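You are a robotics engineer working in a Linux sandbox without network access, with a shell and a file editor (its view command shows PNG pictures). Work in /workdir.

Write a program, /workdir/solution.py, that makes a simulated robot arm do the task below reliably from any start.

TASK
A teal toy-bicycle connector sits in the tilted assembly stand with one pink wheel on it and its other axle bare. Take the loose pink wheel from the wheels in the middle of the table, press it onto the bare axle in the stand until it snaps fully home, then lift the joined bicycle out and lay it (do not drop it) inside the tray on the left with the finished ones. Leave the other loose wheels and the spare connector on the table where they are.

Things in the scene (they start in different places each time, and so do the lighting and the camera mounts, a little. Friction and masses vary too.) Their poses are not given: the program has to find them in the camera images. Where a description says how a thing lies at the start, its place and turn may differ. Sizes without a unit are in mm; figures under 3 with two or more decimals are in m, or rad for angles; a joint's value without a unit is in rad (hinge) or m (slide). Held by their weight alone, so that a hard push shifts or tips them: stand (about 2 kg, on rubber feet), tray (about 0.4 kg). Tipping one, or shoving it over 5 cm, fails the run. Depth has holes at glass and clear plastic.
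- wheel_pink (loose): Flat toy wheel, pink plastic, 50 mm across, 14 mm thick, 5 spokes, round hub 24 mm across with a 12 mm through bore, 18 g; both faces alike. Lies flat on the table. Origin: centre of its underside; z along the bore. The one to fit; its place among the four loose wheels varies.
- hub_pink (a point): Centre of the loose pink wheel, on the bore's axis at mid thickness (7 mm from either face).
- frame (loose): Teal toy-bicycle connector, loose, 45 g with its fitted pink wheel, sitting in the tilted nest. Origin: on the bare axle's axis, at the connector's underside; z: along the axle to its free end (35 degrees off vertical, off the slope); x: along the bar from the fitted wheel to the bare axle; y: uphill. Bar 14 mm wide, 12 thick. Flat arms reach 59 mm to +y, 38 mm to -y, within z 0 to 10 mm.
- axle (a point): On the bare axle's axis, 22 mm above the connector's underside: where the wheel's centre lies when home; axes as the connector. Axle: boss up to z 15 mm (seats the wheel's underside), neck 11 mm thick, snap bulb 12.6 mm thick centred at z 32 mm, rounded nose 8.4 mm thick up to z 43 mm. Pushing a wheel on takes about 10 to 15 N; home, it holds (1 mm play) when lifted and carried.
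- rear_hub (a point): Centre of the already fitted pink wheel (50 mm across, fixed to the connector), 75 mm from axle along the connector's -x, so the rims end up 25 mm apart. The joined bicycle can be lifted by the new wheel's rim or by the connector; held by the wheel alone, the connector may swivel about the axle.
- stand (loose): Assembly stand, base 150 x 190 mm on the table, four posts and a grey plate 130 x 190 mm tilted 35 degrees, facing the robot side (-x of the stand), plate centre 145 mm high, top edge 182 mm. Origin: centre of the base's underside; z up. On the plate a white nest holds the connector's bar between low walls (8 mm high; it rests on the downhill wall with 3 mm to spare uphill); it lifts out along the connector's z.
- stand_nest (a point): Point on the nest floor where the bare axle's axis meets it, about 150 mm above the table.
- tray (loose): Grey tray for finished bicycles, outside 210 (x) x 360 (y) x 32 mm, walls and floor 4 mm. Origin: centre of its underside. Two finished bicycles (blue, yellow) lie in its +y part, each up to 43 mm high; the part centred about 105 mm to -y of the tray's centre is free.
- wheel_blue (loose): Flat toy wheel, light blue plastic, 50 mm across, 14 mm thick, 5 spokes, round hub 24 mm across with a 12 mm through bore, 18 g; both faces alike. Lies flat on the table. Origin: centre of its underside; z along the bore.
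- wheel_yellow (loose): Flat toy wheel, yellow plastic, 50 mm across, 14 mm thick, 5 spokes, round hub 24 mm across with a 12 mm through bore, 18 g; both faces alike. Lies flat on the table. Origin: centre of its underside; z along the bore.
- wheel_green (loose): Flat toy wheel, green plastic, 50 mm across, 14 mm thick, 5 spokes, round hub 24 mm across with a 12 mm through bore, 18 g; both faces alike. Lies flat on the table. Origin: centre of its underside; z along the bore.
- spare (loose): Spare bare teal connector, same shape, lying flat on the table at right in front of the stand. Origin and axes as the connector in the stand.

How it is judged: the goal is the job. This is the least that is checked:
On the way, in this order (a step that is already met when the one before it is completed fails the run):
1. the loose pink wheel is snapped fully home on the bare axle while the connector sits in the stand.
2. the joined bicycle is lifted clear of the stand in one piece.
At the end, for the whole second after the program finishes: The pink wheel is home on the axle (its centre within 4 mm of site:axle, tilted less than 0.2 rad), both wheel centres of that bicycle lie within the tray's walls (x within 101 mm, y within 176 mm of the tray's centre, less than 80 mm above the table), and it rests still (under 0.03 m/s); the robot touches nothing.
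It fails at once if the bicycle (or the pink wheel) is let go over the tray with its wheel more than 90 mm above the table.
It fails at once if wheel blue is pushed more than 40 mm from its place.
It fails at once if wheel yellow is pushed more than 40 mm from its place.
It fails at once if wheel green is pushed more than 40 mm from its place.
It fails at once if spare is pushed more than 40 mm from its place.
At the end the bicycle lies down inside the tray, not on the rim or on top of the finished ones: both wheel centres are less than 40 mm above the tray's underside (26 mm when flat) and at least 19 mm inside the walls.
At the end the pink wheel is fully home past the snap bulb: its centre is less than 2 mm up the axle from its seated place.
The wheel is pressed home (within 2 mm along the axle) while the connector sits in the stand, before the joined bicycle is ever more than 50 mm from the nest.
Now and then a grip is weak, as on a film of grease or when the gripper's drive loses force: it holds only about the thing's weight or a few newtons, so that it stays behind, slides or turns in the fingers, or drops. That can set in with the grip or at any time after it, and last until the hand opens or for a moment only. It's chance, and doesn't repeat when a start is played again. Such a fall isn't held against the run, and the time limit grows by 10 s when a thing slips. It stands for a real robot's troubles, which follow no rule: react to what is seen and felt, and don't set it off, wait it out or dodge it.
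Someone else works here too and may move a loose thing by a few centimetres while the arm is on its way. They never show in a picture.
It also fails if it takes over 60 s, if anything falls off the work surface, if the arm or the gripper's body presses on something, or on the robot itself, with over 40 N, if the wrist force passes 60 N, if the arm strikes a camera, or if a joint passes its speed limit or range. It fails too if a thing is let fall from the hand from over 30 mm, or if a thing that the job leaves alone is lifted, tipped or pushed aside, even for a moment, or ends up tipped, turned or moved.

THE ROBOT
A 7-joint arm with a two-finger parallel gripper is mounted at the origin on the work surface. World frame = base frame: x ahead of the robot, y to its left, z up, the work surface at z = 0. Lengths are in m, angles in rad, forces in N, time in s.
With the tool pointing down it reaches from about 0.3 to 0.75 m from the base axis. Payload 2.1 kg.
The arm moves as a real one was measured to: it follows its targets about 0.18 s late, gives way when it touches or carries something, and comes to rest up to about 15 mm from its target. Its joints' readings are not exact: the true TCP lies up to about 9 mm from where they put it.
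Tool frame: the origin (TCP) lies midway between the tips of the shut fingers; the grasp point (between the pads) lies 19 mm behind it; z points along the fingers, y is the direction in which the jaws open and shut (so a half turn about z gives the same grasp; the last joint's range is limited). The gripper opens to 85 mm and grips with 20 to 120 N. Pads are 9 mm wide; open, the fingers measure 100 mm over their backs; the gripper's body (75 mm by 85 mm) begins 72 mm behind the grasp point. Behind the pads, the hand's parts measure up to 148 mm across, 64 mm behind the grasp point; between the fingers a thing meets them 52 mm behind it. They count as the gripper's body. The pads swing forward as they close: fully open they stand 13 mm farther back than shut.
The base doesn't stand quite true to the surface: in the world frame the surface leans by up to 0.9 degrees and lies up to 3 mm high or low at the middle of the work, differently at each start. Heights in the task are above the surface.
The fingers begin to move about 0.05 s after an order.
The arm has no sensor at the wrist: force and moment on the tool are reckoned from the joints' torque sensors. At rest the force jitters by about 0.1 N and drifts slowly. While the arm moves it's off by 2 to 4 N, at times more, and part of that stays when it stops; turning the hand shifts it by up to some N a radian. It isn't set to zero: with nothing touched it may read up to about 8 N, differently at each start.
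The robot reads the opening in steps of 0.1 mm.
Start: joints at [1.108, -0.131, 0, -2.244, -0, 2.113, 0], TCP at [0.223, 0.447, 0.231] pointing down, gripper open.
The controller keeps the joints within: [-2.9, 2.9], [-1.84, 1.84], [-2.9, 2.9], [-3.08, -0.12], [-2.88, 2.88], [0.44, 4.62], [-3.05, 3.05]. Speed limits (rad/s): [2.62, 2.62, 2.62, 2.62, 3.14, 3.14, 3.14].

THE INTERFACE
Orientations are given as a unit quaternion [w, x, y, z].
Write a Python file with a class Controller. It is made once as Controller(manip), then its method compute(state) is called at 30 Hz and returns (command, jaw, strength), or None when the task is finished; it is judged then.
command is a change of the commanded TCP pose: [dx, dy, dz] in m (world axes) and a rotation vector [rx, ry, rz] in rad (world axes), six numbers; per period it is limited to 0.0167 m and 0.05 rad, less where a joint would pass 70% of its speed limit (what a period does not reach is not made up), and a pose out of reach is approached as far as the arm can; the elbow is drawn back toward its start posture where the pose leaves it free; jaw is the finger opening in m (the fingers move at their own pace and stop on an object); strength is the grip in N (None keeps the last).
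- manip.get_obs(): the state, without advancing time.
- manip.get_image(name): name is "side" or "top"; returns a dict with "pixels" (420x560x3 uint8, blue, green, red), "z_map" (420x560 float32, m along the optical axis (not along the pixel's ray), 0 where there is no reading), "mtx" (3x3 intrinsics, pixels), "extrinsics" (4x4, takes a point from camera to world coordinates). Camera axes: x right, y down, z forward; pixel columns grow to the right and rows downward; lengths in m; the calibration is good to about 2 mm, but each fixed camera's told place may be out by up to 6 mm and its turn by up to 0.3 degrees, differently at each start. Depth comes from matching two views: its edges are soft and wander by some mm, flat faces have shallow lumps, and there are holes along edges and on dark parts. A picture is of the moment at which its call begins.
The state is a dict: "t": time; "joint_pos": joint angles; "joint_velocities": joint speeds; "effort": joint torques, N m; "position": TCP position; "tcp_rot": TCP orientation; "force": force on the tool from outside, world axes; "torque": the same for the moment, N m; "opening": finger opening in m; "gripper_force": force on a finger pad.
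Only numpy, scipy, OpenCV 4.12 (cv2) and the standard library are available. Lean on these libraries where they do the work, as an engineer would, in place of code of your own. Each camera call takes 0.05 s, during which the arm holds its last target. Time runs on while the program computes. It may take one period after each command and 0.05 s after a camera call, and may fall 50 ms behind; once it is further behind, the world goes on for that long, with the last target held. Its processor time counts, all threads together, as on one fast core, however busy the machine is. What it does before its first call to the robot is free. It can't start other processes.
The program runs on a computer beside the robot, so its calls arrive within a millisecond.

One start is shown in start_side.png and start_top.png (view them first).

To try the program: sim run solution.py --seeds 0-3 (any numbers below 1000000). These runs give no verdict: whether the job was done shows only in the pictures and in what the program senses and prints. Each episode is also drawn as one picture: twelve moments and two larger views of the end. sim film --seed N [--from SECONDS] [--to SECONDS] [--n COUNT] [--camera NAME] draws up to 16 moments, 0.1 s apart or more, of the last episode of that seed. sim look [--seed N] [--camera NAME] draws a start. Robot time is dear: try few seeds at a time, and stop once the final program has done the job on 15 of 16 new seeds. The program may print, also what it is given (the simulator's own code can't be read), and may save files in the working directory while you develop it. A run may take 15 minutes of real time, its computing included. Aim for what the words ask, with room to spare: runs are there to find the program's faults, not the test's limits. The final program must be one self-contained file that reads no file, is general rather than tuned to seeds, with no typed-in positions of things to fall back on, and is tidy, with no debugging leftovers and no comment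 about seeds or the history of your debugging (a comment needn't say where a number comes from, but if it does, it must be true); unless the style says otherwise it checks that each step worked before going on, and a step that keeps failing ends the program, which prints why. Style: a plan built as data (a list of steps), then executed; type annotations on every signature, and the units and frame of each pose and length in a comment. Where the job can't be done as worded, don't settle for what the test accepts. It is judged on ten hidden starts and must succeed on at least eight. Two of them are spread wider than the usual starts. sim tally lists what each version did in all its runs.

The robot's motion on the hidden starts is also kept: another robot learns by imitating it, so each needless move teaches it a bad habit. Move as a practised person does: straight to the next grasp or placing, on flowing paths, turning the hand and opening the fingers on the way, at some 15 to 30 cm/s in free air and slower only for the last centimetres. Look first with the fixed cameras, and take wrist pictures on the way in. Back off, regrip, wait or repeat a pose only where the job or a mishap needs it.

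View /workdir/start_side.png

View /workdir/start_top.png

```bash
cd /workdir; ls -la; sim --help; nproc; python3 -c "import sys,scipy,numpy;print(sys.version,scipy.__version__,numpy.__version__)"; pip list 2>/dev/null
```

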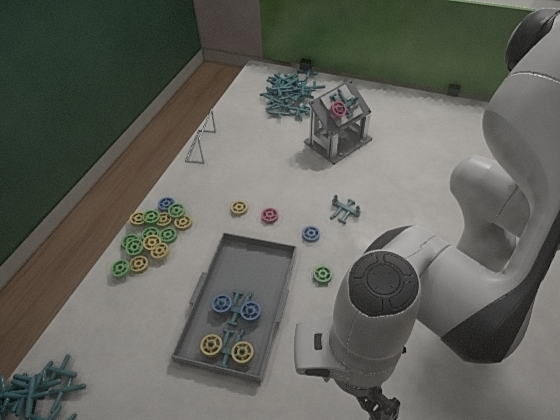

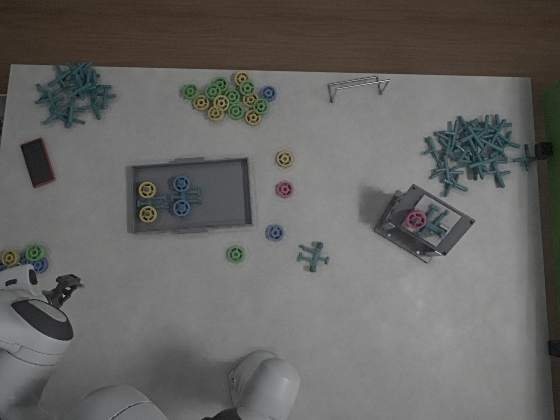

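```text
total 636
drwxr-xr-x  3 agent agent   4096 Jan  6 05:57 .
drwxr-xr-x 23 root  root    4096 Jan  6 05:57 ..
drwxr-xr-x  2 agent agent   4096 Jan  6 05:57 pics
-rw-r--r--  1 agent agent 333392 Jan  1  1970 start_side.png
-rw-r--r--  1 agent agent 300372 Jan  1  1970 start_top.png
usage: sim [-h] {run,look,film,tally} ...

positional arguments:
  {run,look,film,tally}

options:
  -h, --help            show this help message and exit
4
3.13.15 (main, Aug  5 2026, 12:25:43) [GCC 15.3.0] 1.16.1 2.3.5
```

```bash
cd /workdir; for c in run look film tally; do sim $c --help; done; ls pics; python3 -c "import cv2,matplotlib"; which sim; sim tally
```

```text
usage: sim run [-h] [--seeds SEEDS] [--film] program

positional arguments:
  program

options:
  -h, --help     show this help message and exit
  --seeds SEEDS
  --film
usage: sim look [-h] [--seed SEED] [--camera CAMERA]

options:
  -h, --help       show this help message and exit
  --seed SEED
  --camera CAMERA
usage: sim film [-h] [--seed SEED] [--from START] [--to STOP] [--n N]
                [--camera CAMERA]

options:
  -h, --help       show this help message and exit
  --seed SEED
  --from START
  --to STOP
  --n N
  --camera CAMERA
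usage: sim tally [-h] [program]

positional arguments:
  program

options:
  -h, --help  show this help message and exit
/bin/sim
no runs yet
Traceback (most recent call last):
  File "<string>", line 1, in <module>
    import cv2,matplotlib
ModuleNotFoundError: No module named 'matplotlib'
```

```bash
cd /workdir; mkdir -p data; cat > cap.py <<'E'
import numpy as np, pickle, os, time
class Controller:
    def __init__(s, manip):
        s.m=manip
    def compute(s, st):
        d={'state':st,'imgs':[]}
        for i in range(3):
            d['imgs'].append({n:s.m.get_image(n) for n in ('top','side')})
        k=len(os.listdir('/workdir/data'))
        pickle.dump(d,open(f'/workdir/data/cap{k}.pkl','wb'))
        print(k,st)
        for n in ('top','side'): print(d['imgs'][0][n]['mtx'],d['imgs'][0][n]['extrinsics'])
        return None
E
time sim run cap.py --seeds 0-0; ls -la data pics
```

```text
seed 0: ran (1.6 s)
  peaks (forces smoothed over 0.04 s; joint_speed as a share of its limit): {'wrist_N': 0.05, 'joint_speed': 0.0}
  printed:
    0 {'t': 0.0, 'joint_pos': array([ 1.10799616e+00, -1.32000534e-01,  2.12936960e-06, -2.24292888e+00,
           -1.35373608e-07,  2.11244006e+00,  7.69284337e-06]), 'joint_velocities': array([-7.36041447e-04,  6.74738704e-05, -2.48841445e-04,  2.91540391e-04,
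            4.94473647e-04,  1.09245359e-03,  1.04396999e-04]), 'effort': array([  0.41586299, -27.3675113 ,   0.27743381,  23.2567023 ,
             0.89139281,   2.00682269,   0.06052483]), 'position': array([0.22340623, 0.44776292, 0.23210046]), 'tcp_rot': array([-3.97482796e-04,  8.50429176e-01,  5.26089008e-01,  6.42901351e-04]), 'force': array([ 1.76121005,  1.52916334, -2.44296034]), 'torque': array([ 0.17322935, -0.39091075, -0.12095703]), 'gripper_force': 0.0, 'opening': 0.085442}
    [[406.87533011   0.         275.45408207]
     [  0.         406.87533011 208.56058597]
     [  0.           0.           1.        ]] [[-0.00731668 -0.98805059  0.15395615  0.30838484]
     [-0.99995224  0.00822691  0.00527601 -0.05635835]
     [-0.00647955 -0.1539102  -0.98806359  1.24984806]
     [ 0.          0.          0.          1.        ]]
    [[429.90457554   0.         284.67369738]
     [  0.         429.90457554 198.26761139]
     [  0.           0.           1.        ]] [[-0.94040468 -0.26530293  0.21272844  0.24129693]
     [-0.339874    0.71273862 -0.61358726  0.65240712]
     [ 0.01116672 -0.6493212  -0.7604323   0.98775176]
     [ 0.          0.          0.          1.        ]]
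1 run
data:
total 9660
drwxr-xr-x 2 agent agent    4096 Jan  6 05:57 .
drwxr-xr-x 4 agent agent    4096 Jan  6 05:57 ..
-rw-r--r-- 1 agent agent 9881513 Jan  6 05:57 cap0.pkl

pics:
total 8
drwxr-xr-x 2 agent agent 4096 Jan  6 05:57 .
drwxr-xr-x 4 agent agent 4096 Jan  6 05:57 ..

real	0m10.428s
user	0m0.038s
sys	0m0.014s
```

```bash
cd /workdir; sed -i '/print(k,st)/d; /for n in (.top.,.side.): print/d' cap.py; time sim run cap.py --seeds 1-11; ls data pics; sim look --seed 0; sim look --seed 0 --camera wrist; ls pics
```

```text
seed 1: ran (1.6 s)
  peaks (forces smoothed over 0.04 s; joint_speed as a share of its limit): {'wrist_N': 0.05, 'joint_speed': 0.0}
seed 2: ran (1.6 s)
  peaks (forces smoothed over 0.04 s; joint_speed as a share of its limit): {'wrist_N': 0.04, 'joint_speed': 0.0}
seed 3: ran (1.6 s)
  peaks (forces smoothed over 0.04 s; joint_speed as a share of its limit): {'wrist_N': 0.05, 'joint_speed': 0.0}
seed 4: ran (1.6 s)
  peaks (forces smoothed over 0.04 s; joint_speed as a share of its limit): {'wrist_N': 0.04, 'joint_speed': 0.0}
seed 5: ran (1.6 s)
  peaks (forces smoothed over 0.04 s; joint_speed as a share of its limit): {'wrist_N': 0.05, 'joint_speed': 0.0}
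seed 6: ran (1.6 s)
  peaks (forces smoothed over 0.04 s; joint_speed as a share of its limit): {'wrist_N': 0.06, 'joint_speed': 0.0}
seed 7: ran (1.6 s)
  peaks (forces smoothed over 0.04 s; joint_speed as a share of its limit): {'wrist_N': 0.07, 'joint_speed': 0.0}
seed 8: ran (1.6 s)
  peaks (forces smoothed over 0.04 s; joint_speed as a share of its limit): {'wrist_N': 0.04, 'joint_speed': 0.0}
seed 9: ran (1.6 s)
  peaks (forces smoothed over 0.04 s; joint_speed as a share of its limit): {'wrist_N': 0.05, 'joint_speed': 0.0}
seed 10: ran (1.6 s)
  peaks (forces smoothed over 0.04 s; joint_speed as a share of its limit): {'wrist_N': 0.04, 'joint_speed': 0.0}
seed 11: ran (1.6 s)
  peaks (forces smoothed over 0.04 s; joint_speed as a share of its limit): {'wrist_N': 0.04, 'joint_speed': 0.0}
11 run
data:
cap0.pkl
cap1.pkl
cap10.pkl
cap11.pkl
cap2.pkl
cap3.pkl
cap4.pkl
cap5.pkl
cap6.pkl
cap7.pkl
cap8.pkl
cap9.pkl

pics:
picture: /workdir/pics/look_1.png
look_1.png

real	0m31.698s
user	0m0.047s
sys	0m0.000s
refused: cameras: side, top
```

```bash
cd /workdir; cat > u.py <<'E'
import pickle,numpy as np,cv2
def load(k): return pickle.load(open(f'/workdir/data/cap{k}.pkl','rb'))
def cloud(im):
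    z=im['z_map'];K=im['mtx'];T=im['extrinsics']
    v,u=np.mgrid[:420,:560]
    P=np.stack([(u-K[0,2])/K[0,0]*z,(v-K[1,2])/K[1,1]*z,z],-1)
    return P@T[:3,:3].T+T[:3,3]
def proj(im,p):
    K=im['mtx'];T=im['extrinsics'];c=(np.asarray(p)-T[:3,3])@T[:3,:3]
    return c[...,:2]/c[...,2:]*K[0,0]+K[:2,2]
E
python3 -c "
from u import *
for n in ('top','side'):
    a=[load(k)['imgs'][0][n]['pixels'] for k in range(12)]
    cv2.imwrite(f'pics/all_{n}.png',np.vstack([np.hstack(a[i:i+3]) for i in range(0,12,3)]))
"
```

View /workdir/pics/all_top.png

View /workdir/pics/all_side.png

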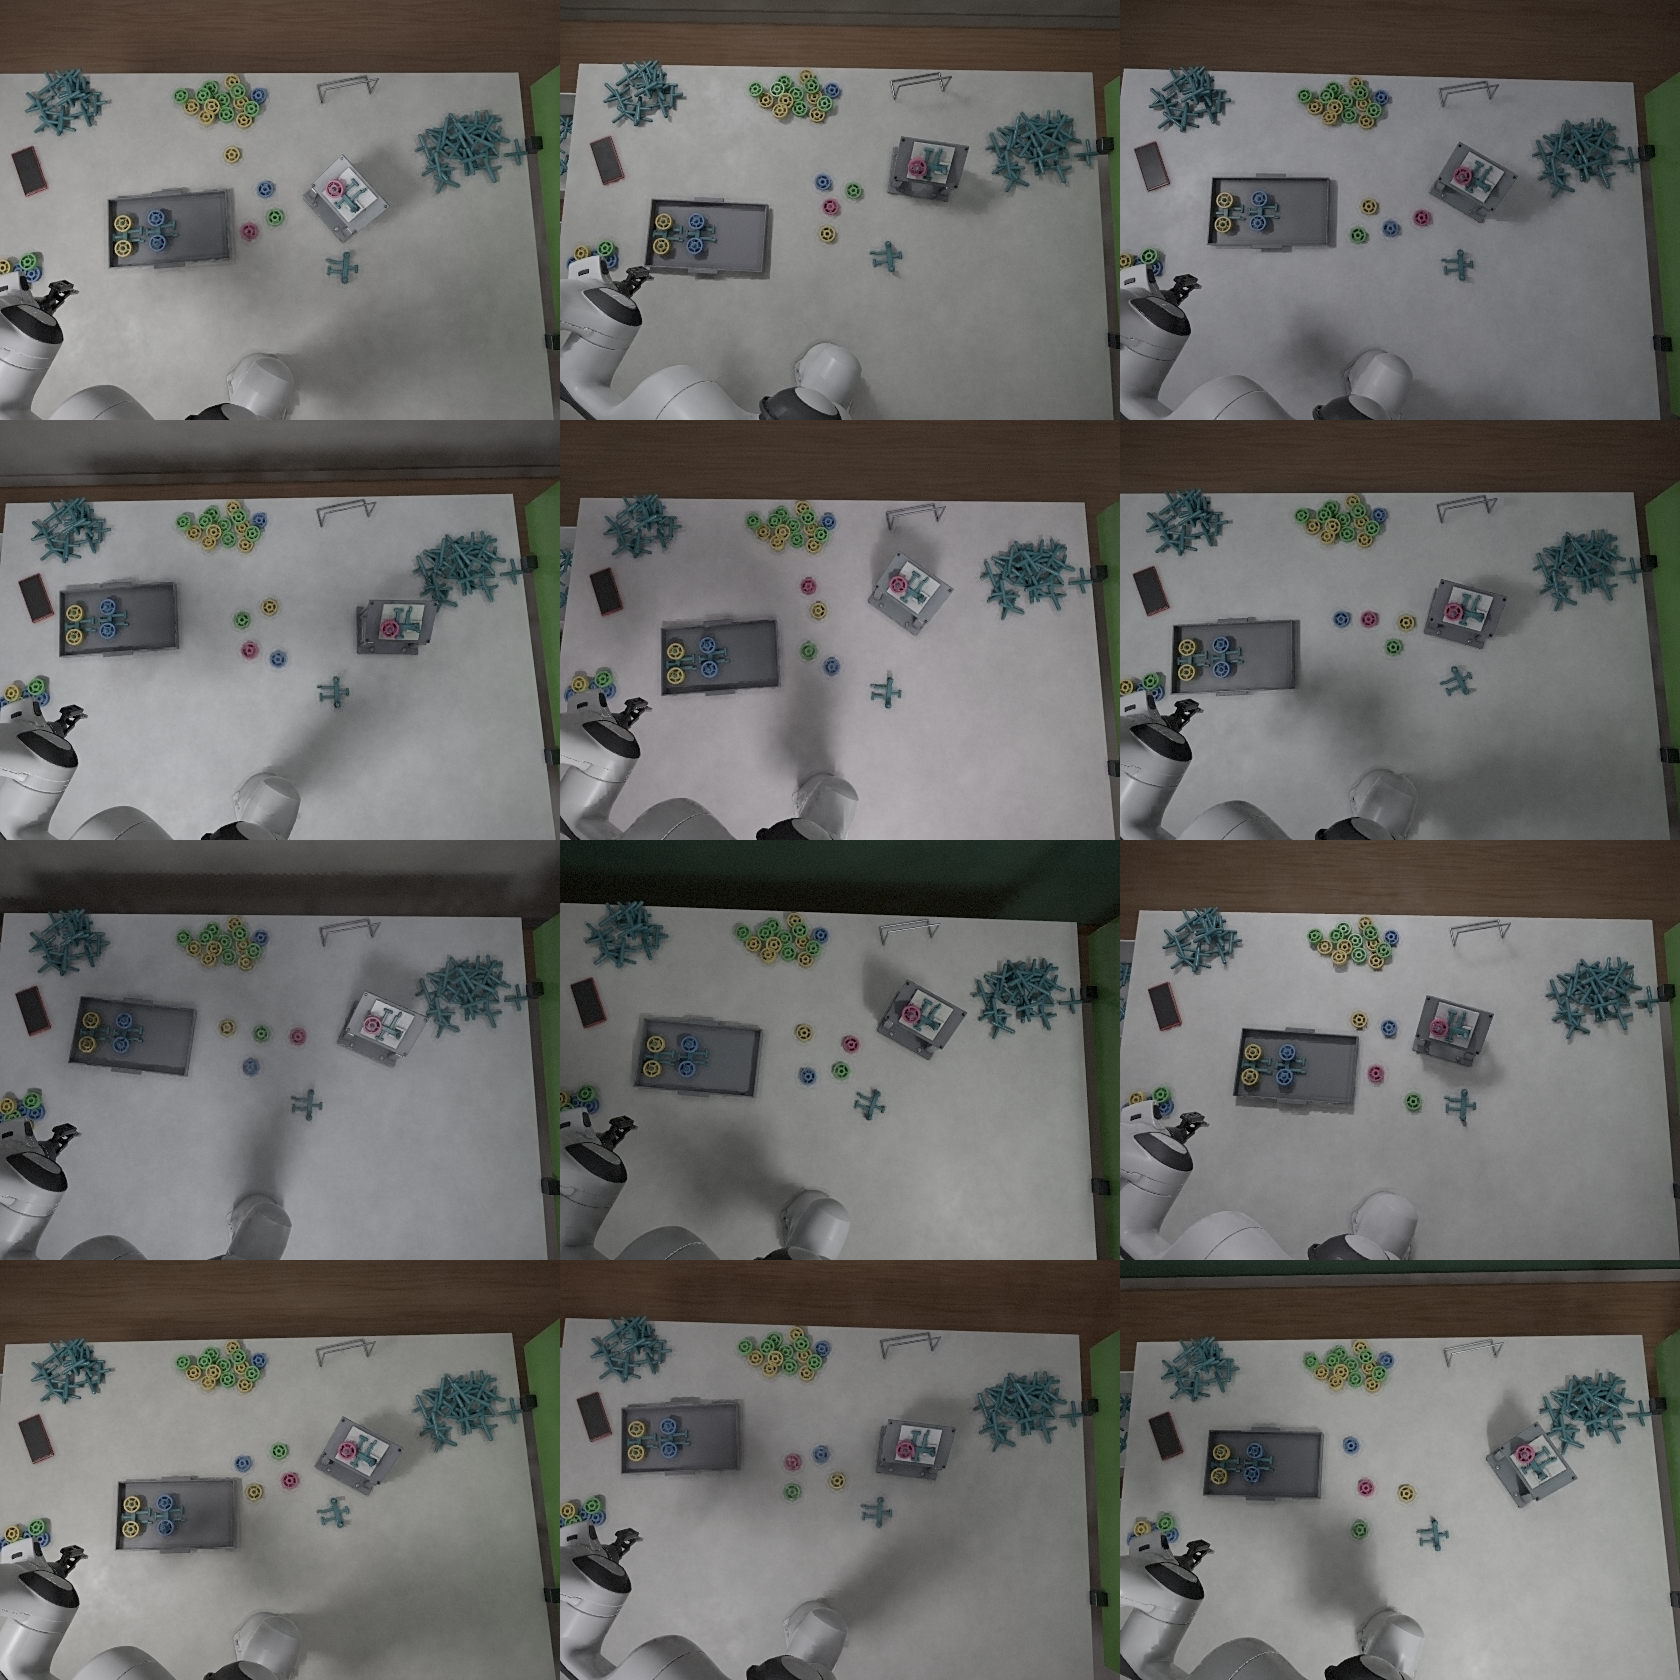

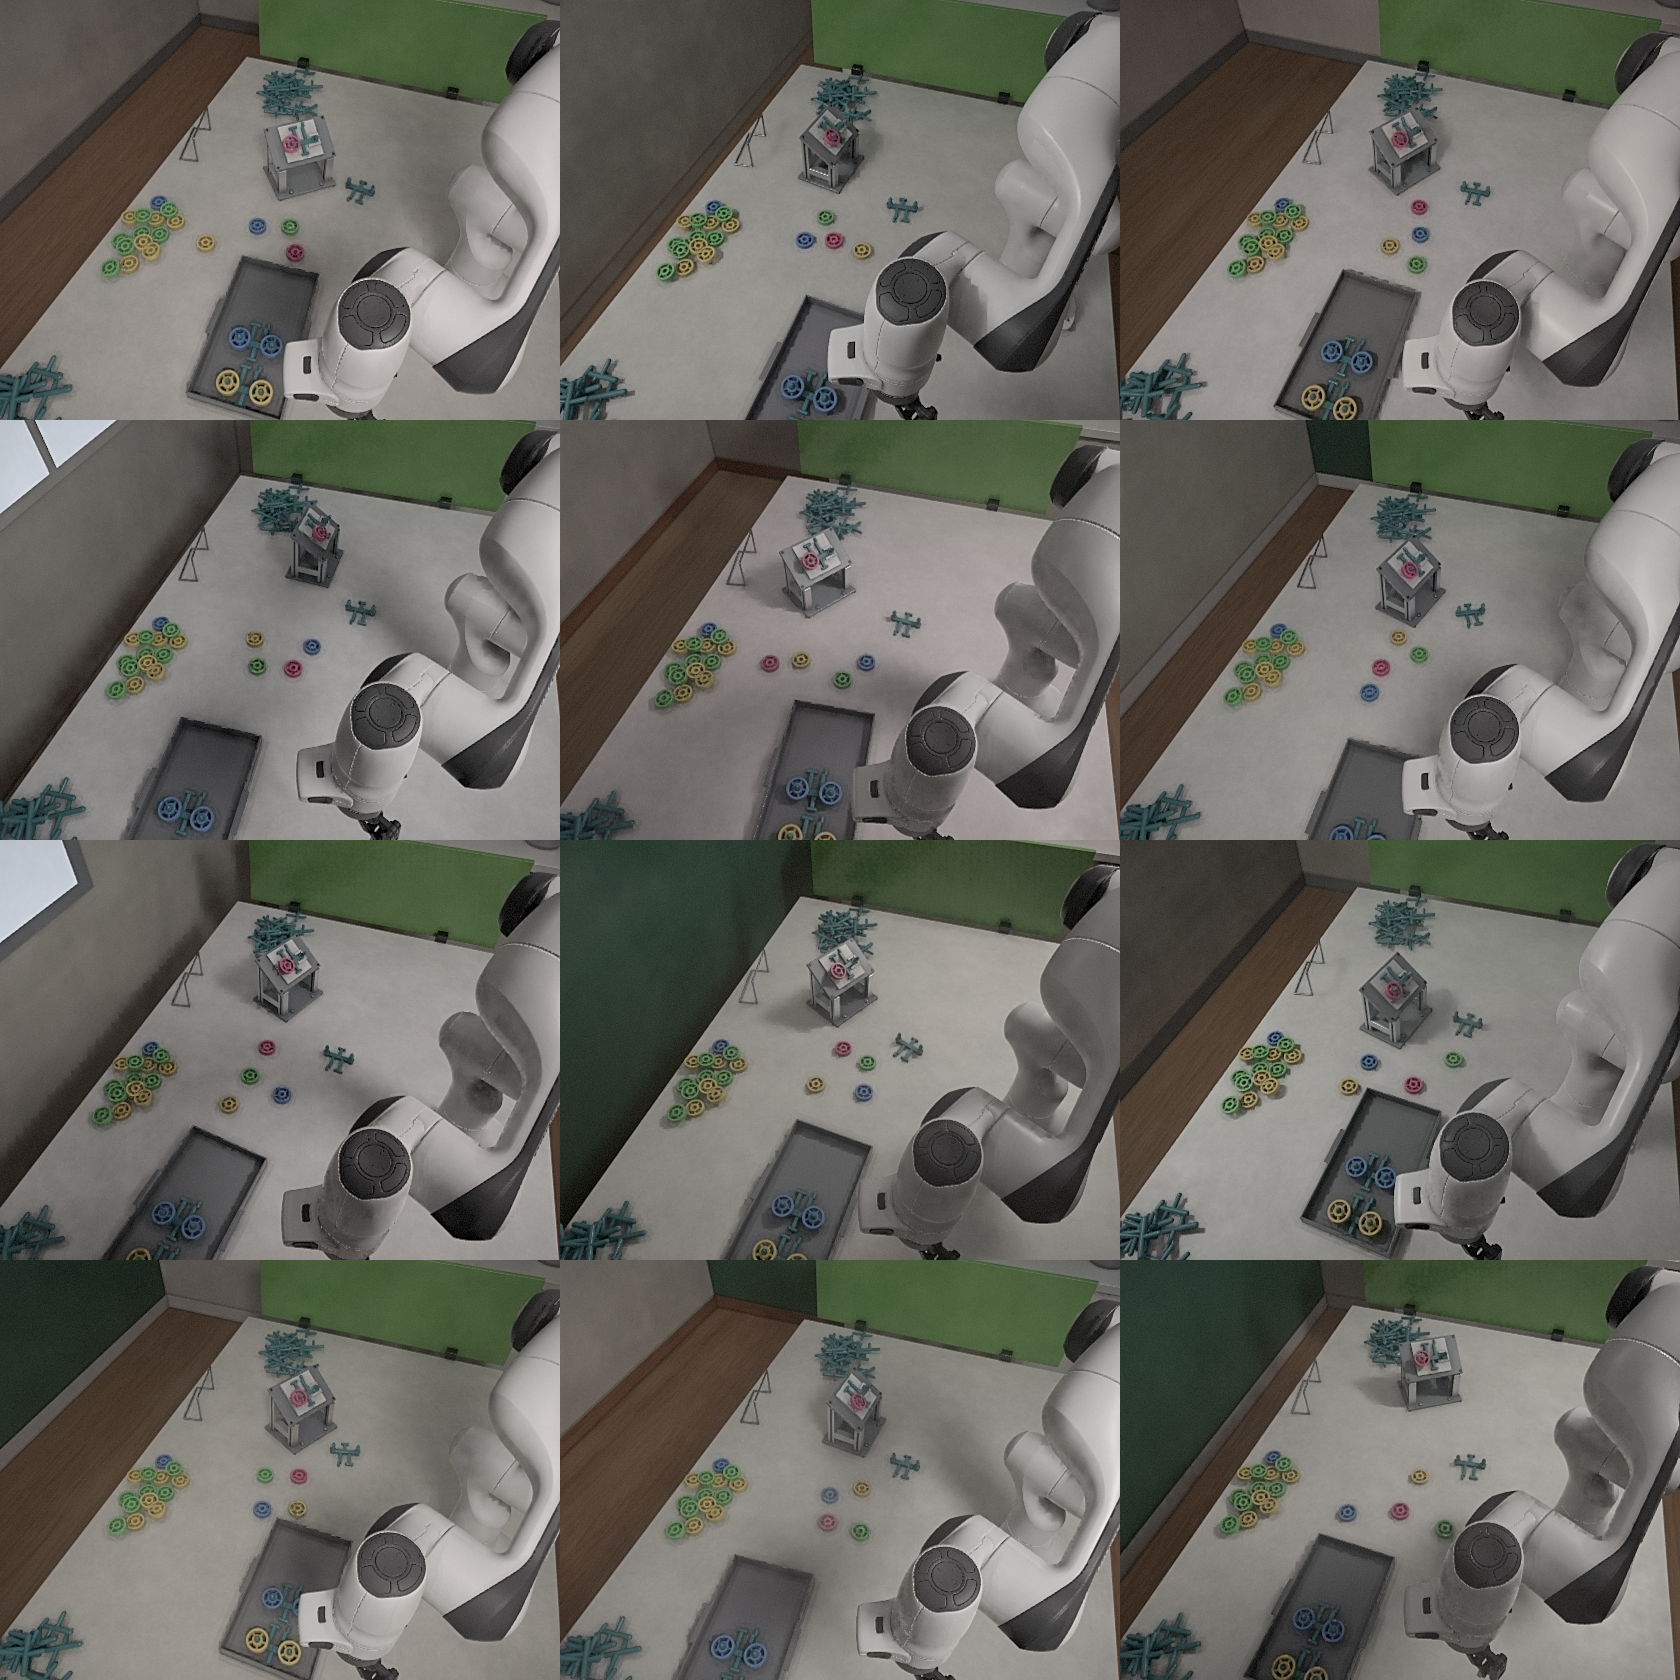

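```bash
cd /workdir; cat > z.py <<'E'
from u import *
rows=[]
for k in (0,1,3,11):
    d=load(k);row=[]
    im=d['imgs'][0]['top'];P=cloud(im);b=im['pixels'].astype(int)
    m=(b[...,2]-b[...,1]>35)&(b[...,0]>b[...,1])&(P[...,2]>.1)&(im['z_map']>0)
    c=np.median(P[m],0);print(k,c)
    for n in ('top','side'):
        im=d['imgs'][0][n];u,v=proj(im,c).astype(int);u+=8
        s=np.s_[v-45:v+45,u-45:u+45]
        row.append(cv2.resize(cv2.convertScaleAbs(im['pixels'][s],alpha=1.4),None,fx=5,fy=5,interpolation=cv2.INTER_CUBIC))
        h=cloud(im)[...,2];g=cv2.applyColorMap(np.clip((h-.09)/.12*255,0,255).astype('u1'),cv2.COLORMAP_TURBO);g[im['z_map']==0]=0
        row.append(cv2.resize(g[s],None,fx=5,fy=5,interpolation=0))
    rows.append(np.hstack(row))
cv2.imwrite('pics/z.png',np.vstack(rows))
d=load(0)
for n in ('top','side'):
  a,b=d['imgs'][0][n],d['imgs'][1][n]
  ok=(a['z_map']>0)&(b['z_map']>0)
  print(n,np.median(abs(a['z_map']-b['z_map'])[ok]),np.std(a['pixels'].astype(float)-b['pixels']), abs(a['extrinsics']-b['extrinsics']).max())
o=[]
for n in ('top','side'):
  r=[]
  for i in (0,1):
    im=d['imgs'][i][n];h=cloud(im)[...,2];g=cv2.applyColorMap(np.clip((h+.015)/.06*255,0,255).astype('u1'),cv2.COLORMAP_TURBO);g[im['z_map']==0]=0;r.append(cv2.resize(g,None,fx=1.5,fy=1.5,interpolation=0))
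  o.append(np.hstack(r))
cv2.imwrite('pics/d.png',np.vstack(o))
E
python3 z.py
```

View /workdir/pics/z.png

View /workdir/pics/d.png

```text
0 [ 0.53007112 -0.21535694  0.17285762]
1 [ 0.58749699 -0.2419364   0.16877737]
3 [ 0.47369357 -0.3402271   0.16445067]
11 [ 0.512139   -0.38740669  0.16459255]
top 0.003006816 2.236927197460787 0.0
side 0.002988696 2.9046430180040024 0.0
```

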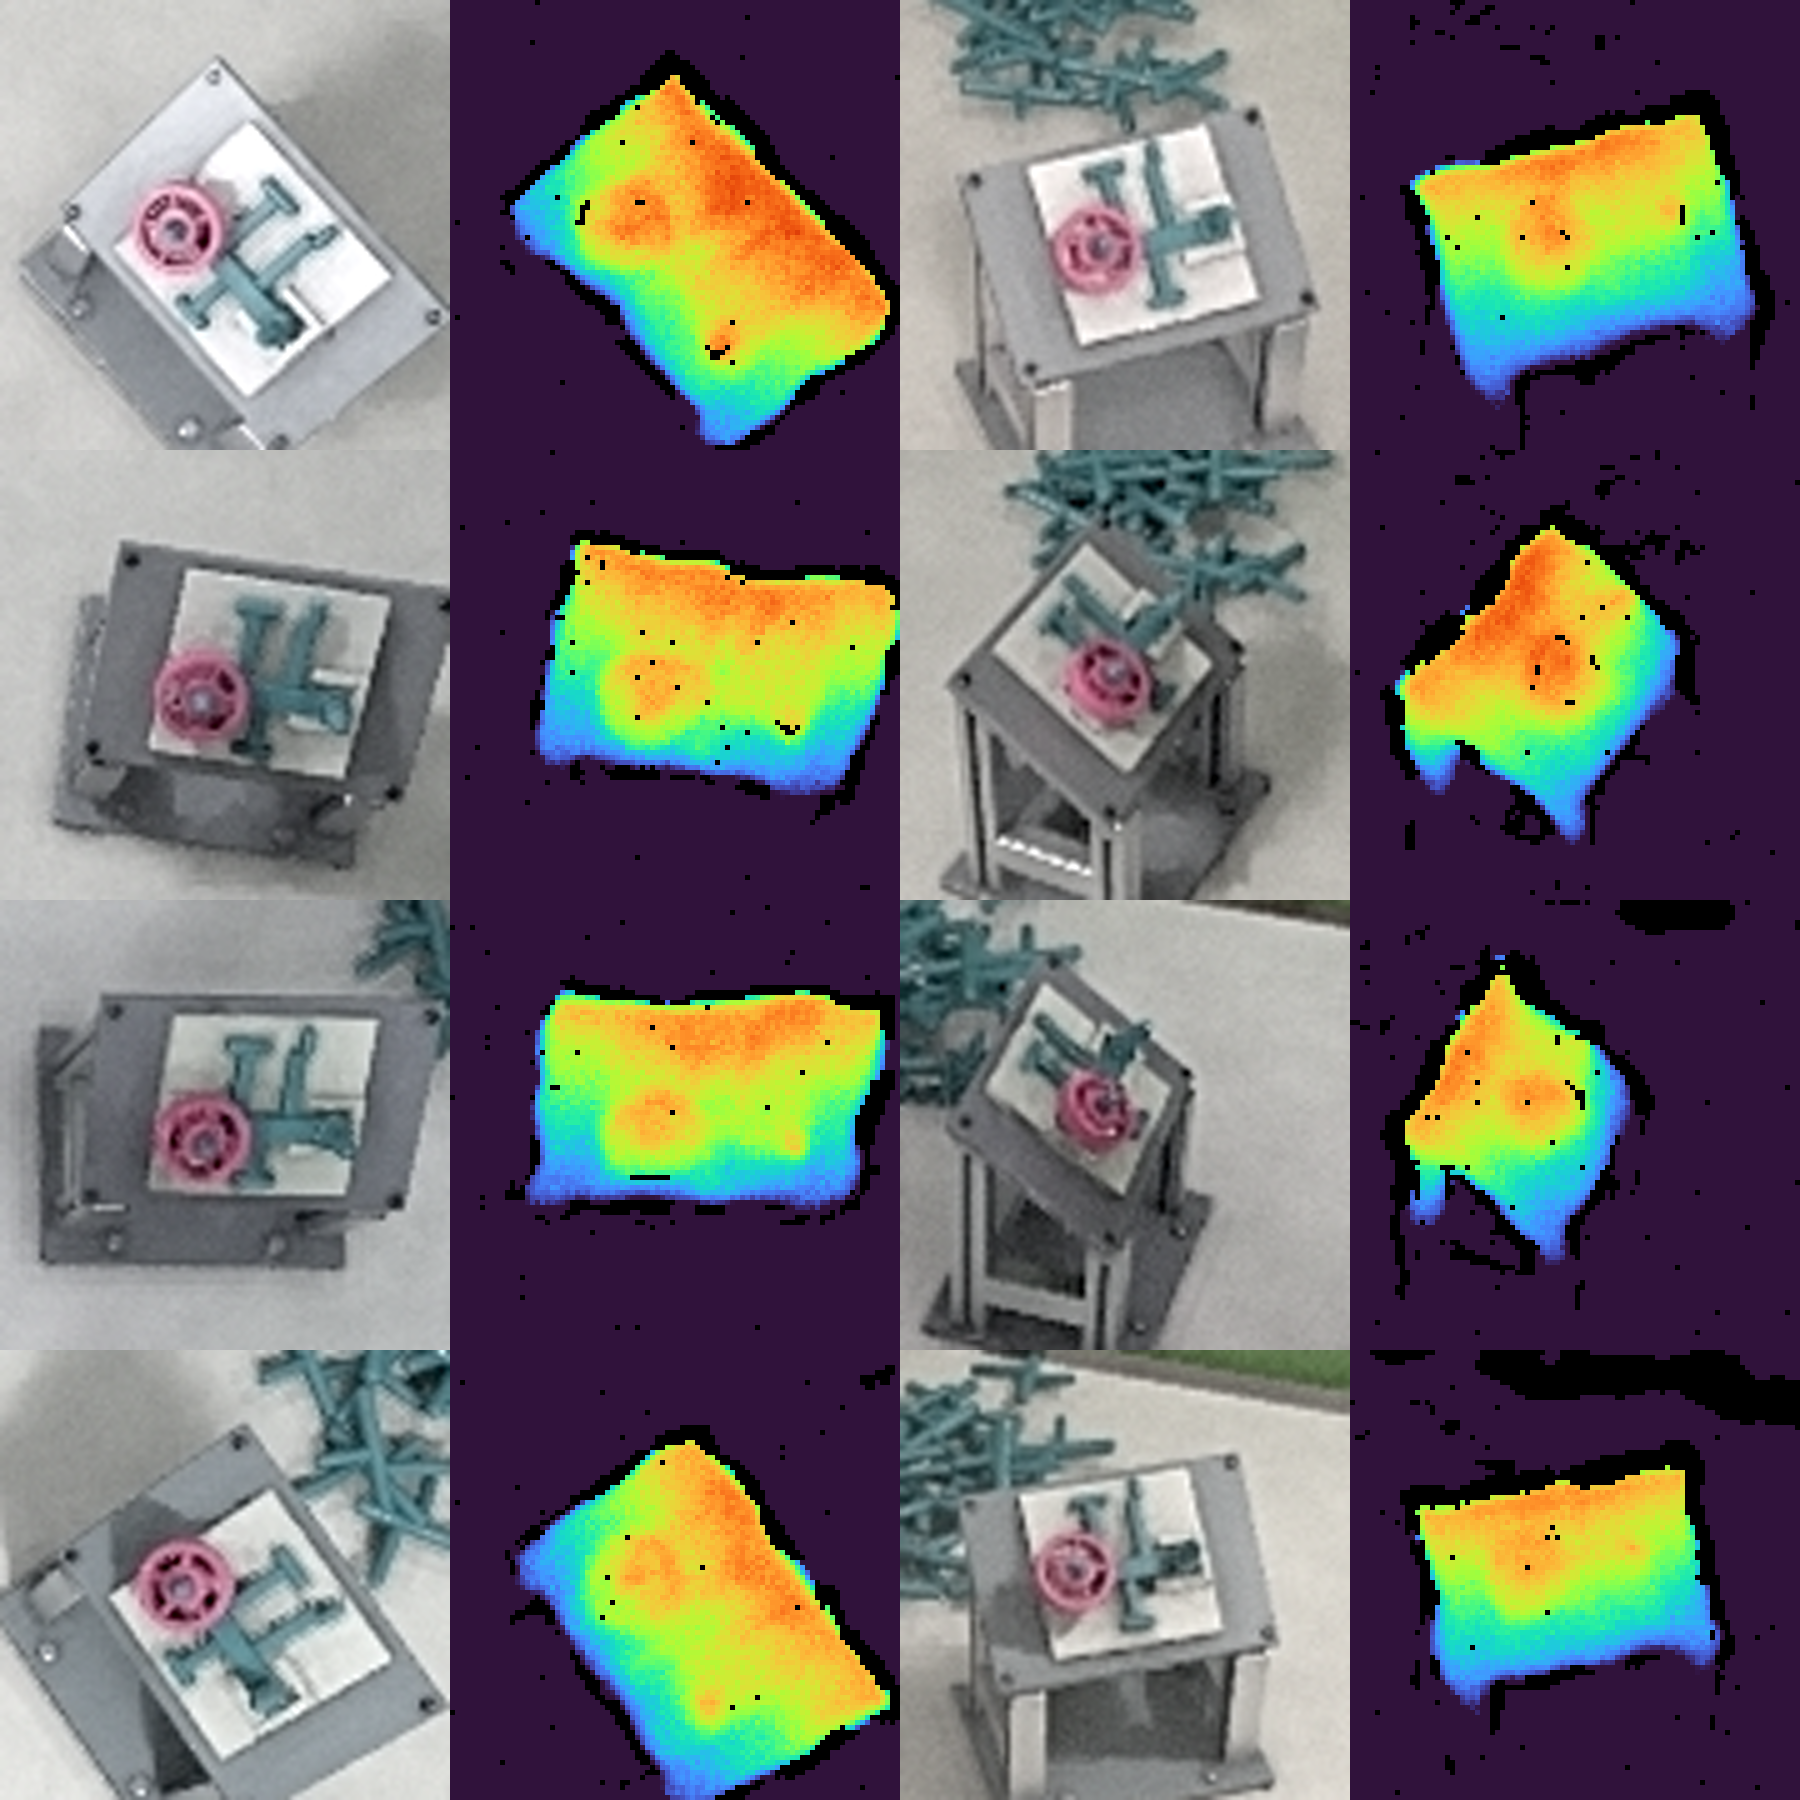

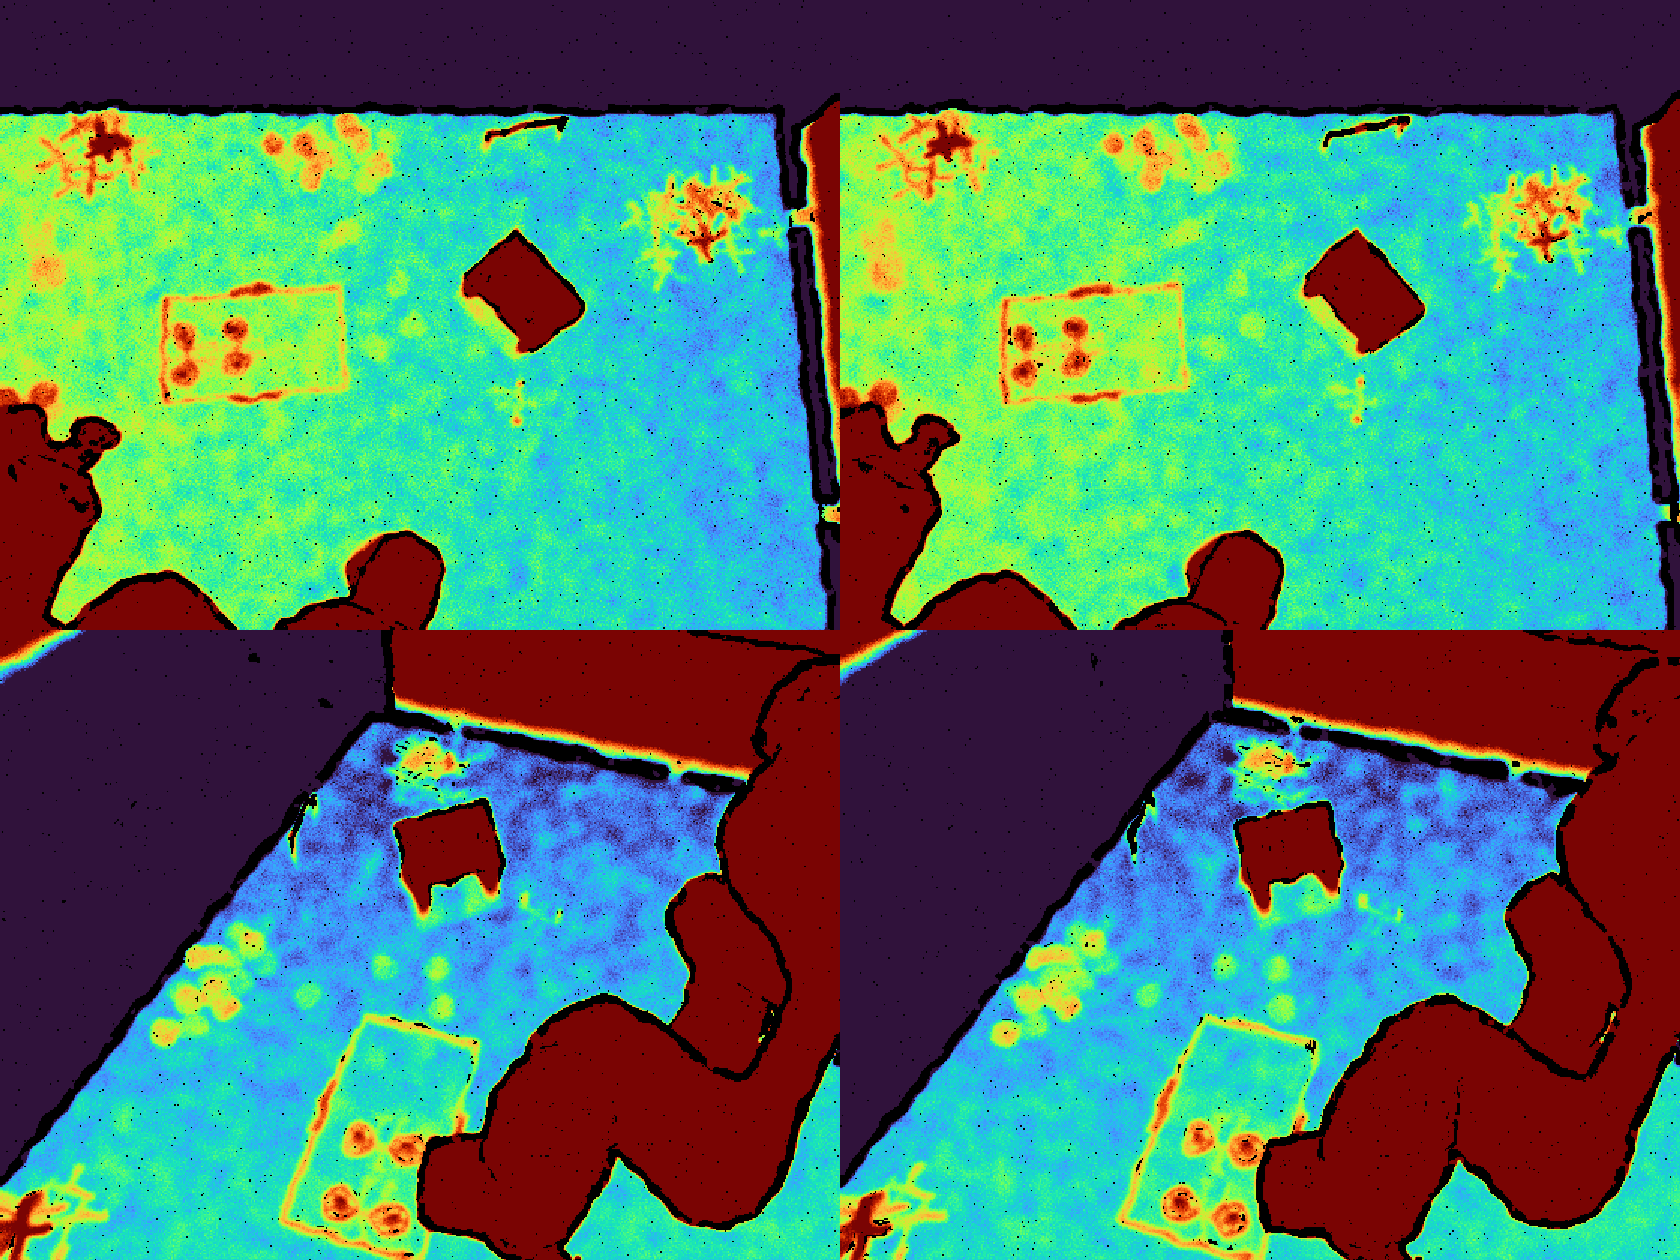

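```bash
cd /workdir; cat > z2.py <<'E'
from u import *
from scipy.spatial.transform import Rotation as R
def plane(im):
    P=cloud(im)[::3,::3].reshape(-1,3);ok=(im['z_map'][::3,::3].ravel()>0)&(abs(P[:,2])<.03)&(P[:,0]>.15)&(P[:,0]<.72)&(abs(P[:,1])<.55)
    P=P[ok];A=np.c_[P[:,0]-.5,P[:,1],np.ones(len(P))];k=np.ones(len(P),bool)
    for t in (.01,.005,.004,.004):
        c=np.linalg.lstsq(A[k],P[k,2],rcond=None)[0];k=abs(A@c-P[:,2])<t
    return c
def pink(im):
    lab=cv2.cvtColor(im['pixels'],cv2.COLOR_BGR2Lab).astype(float)
    return lab[...,1]-128,lab[...,2]-128
if __name__=='__main__':
  for k in range(12):
    d=load(k);s=f'{k} '
    for n in ('top','side'):
        im=d['imgs'][0][n];c=plane(im);s+=f'{n} {np.degrees(c[:2]).round(2)} {c[2]*1e3:.1f} '
        a,b=pink(im);m=((a>12)&(b<a*.5)).astype('u1');P=cloud(im)
        N,L,st,ce=cv2.connectedComponentsWithStats(m)
        for i in range(1,N):
            if st[i,4]>80:
                q=np.median(P[(L==i)&(im['z_map']>0)],0)
                if q[1]<.3:s+=f'{(q*1e3).round()} '
    print(s)
  o=[]
  for k in range(4):
    im=load(k)['imgs'][0]['top'];a,b=pink(im);s=np.s_[130:300,90:420]
    o.append(np.hstack([im['pixels'][s]]+[cv2.cvtColor(np.clip(128+4*x[s],0,255).astype('u1'),cv2.COLOR_GRAY2BGR) for x in (a,)]))
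  cv2.imwrite('pics/z.png',cv2.resize(np.vstack(o),None,fx=3,fy=3,interpolation=0))
E
python3 z2.py
```

View /workdir/pics/z.png

```text
0 top [-0.05  0.57] 7.6 [ 531. -212.  171.] [433.  32.  14.] side [-0.57  0.75] 0.1 [ 524. -207.  165.] [423.  35.  12.] 
1 top [0.83 0.12] -6.0 [ 580. -246.  164.] [487.  -5.   1.] side [0.62 0.04] 2.3 [ 575. -235.  173.] [484.  -1.   9.] 
2 top [0.48 0.74] -4.2 [ 579. -235.  159.] [ 480. -131.   -1.] side [0.29 1.03] -1.6 [ 580. -224.  163.] [ 481. -124.    5.] 
3 top [-0.68  0.34] -4.0 [ 472. -345.  162.] [433.  49.   7.] side [-0.87  0.06] -3.4 [ 475. -352.  169.] [435.  39.   6.] 
4 top [-0.67 -0.08] 1.0 [ 608. -204.  164.] [642.  62.   5.] side [-0.93  0.17] -3.8 [ 614. -204.  162.] [645.  63.   3.] 
5 top [-0.04  0.85] -3.2 [ 512. -205.  161.] [523.  38.   2.] side [-0.09  1.04] 0.4 [ 515. -200.  165.] [522.  40.  10.] 
6 top [-0.47 -0.02] -0.0 [ 557. -316.  168.] [ 543. -121.    8.] side [-0.4  0.3] 9.1 [ 551. -302.  178.] [ 542. -110.   18.] 
7 top [-0.32 -0.  ] -2.9 [ 583. -263.  164.] [ 514. -106.    2.] side [-0.86  0.01] -0.9 [ 580. -259.  170.] [ 509. -110.    8.] 
8 top [0.65 0.73] -4.3 [ 535. -142.  160.] [421.  37.   2.] side [0.26 0.77] 2.9 [ 540. -136.  168.] [422.  43.  15.] 
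9 top [-0.59 -0.31] 1.8 [ 532. -239.  166.] [472. -84.   8.] side [-1.07  0.08] -6.2 [ 528. -231.  164.] [465. -75.   4.] 
10 top [-0.52  0.61] 2.7 [ 517. -243.  168.] [492.  83.   8.] side [-0.69  0.7 ] 1.5 [ 518. -228.  168.] [487.  94.  14.] 
11 top [ 0.28 -0.25] -5.5 [ 511. -386.  163.] [436.  70.   3.] side [0.33 0.03] -2.1 [ 522. -386.  167.] [447.  69.   6.]
```

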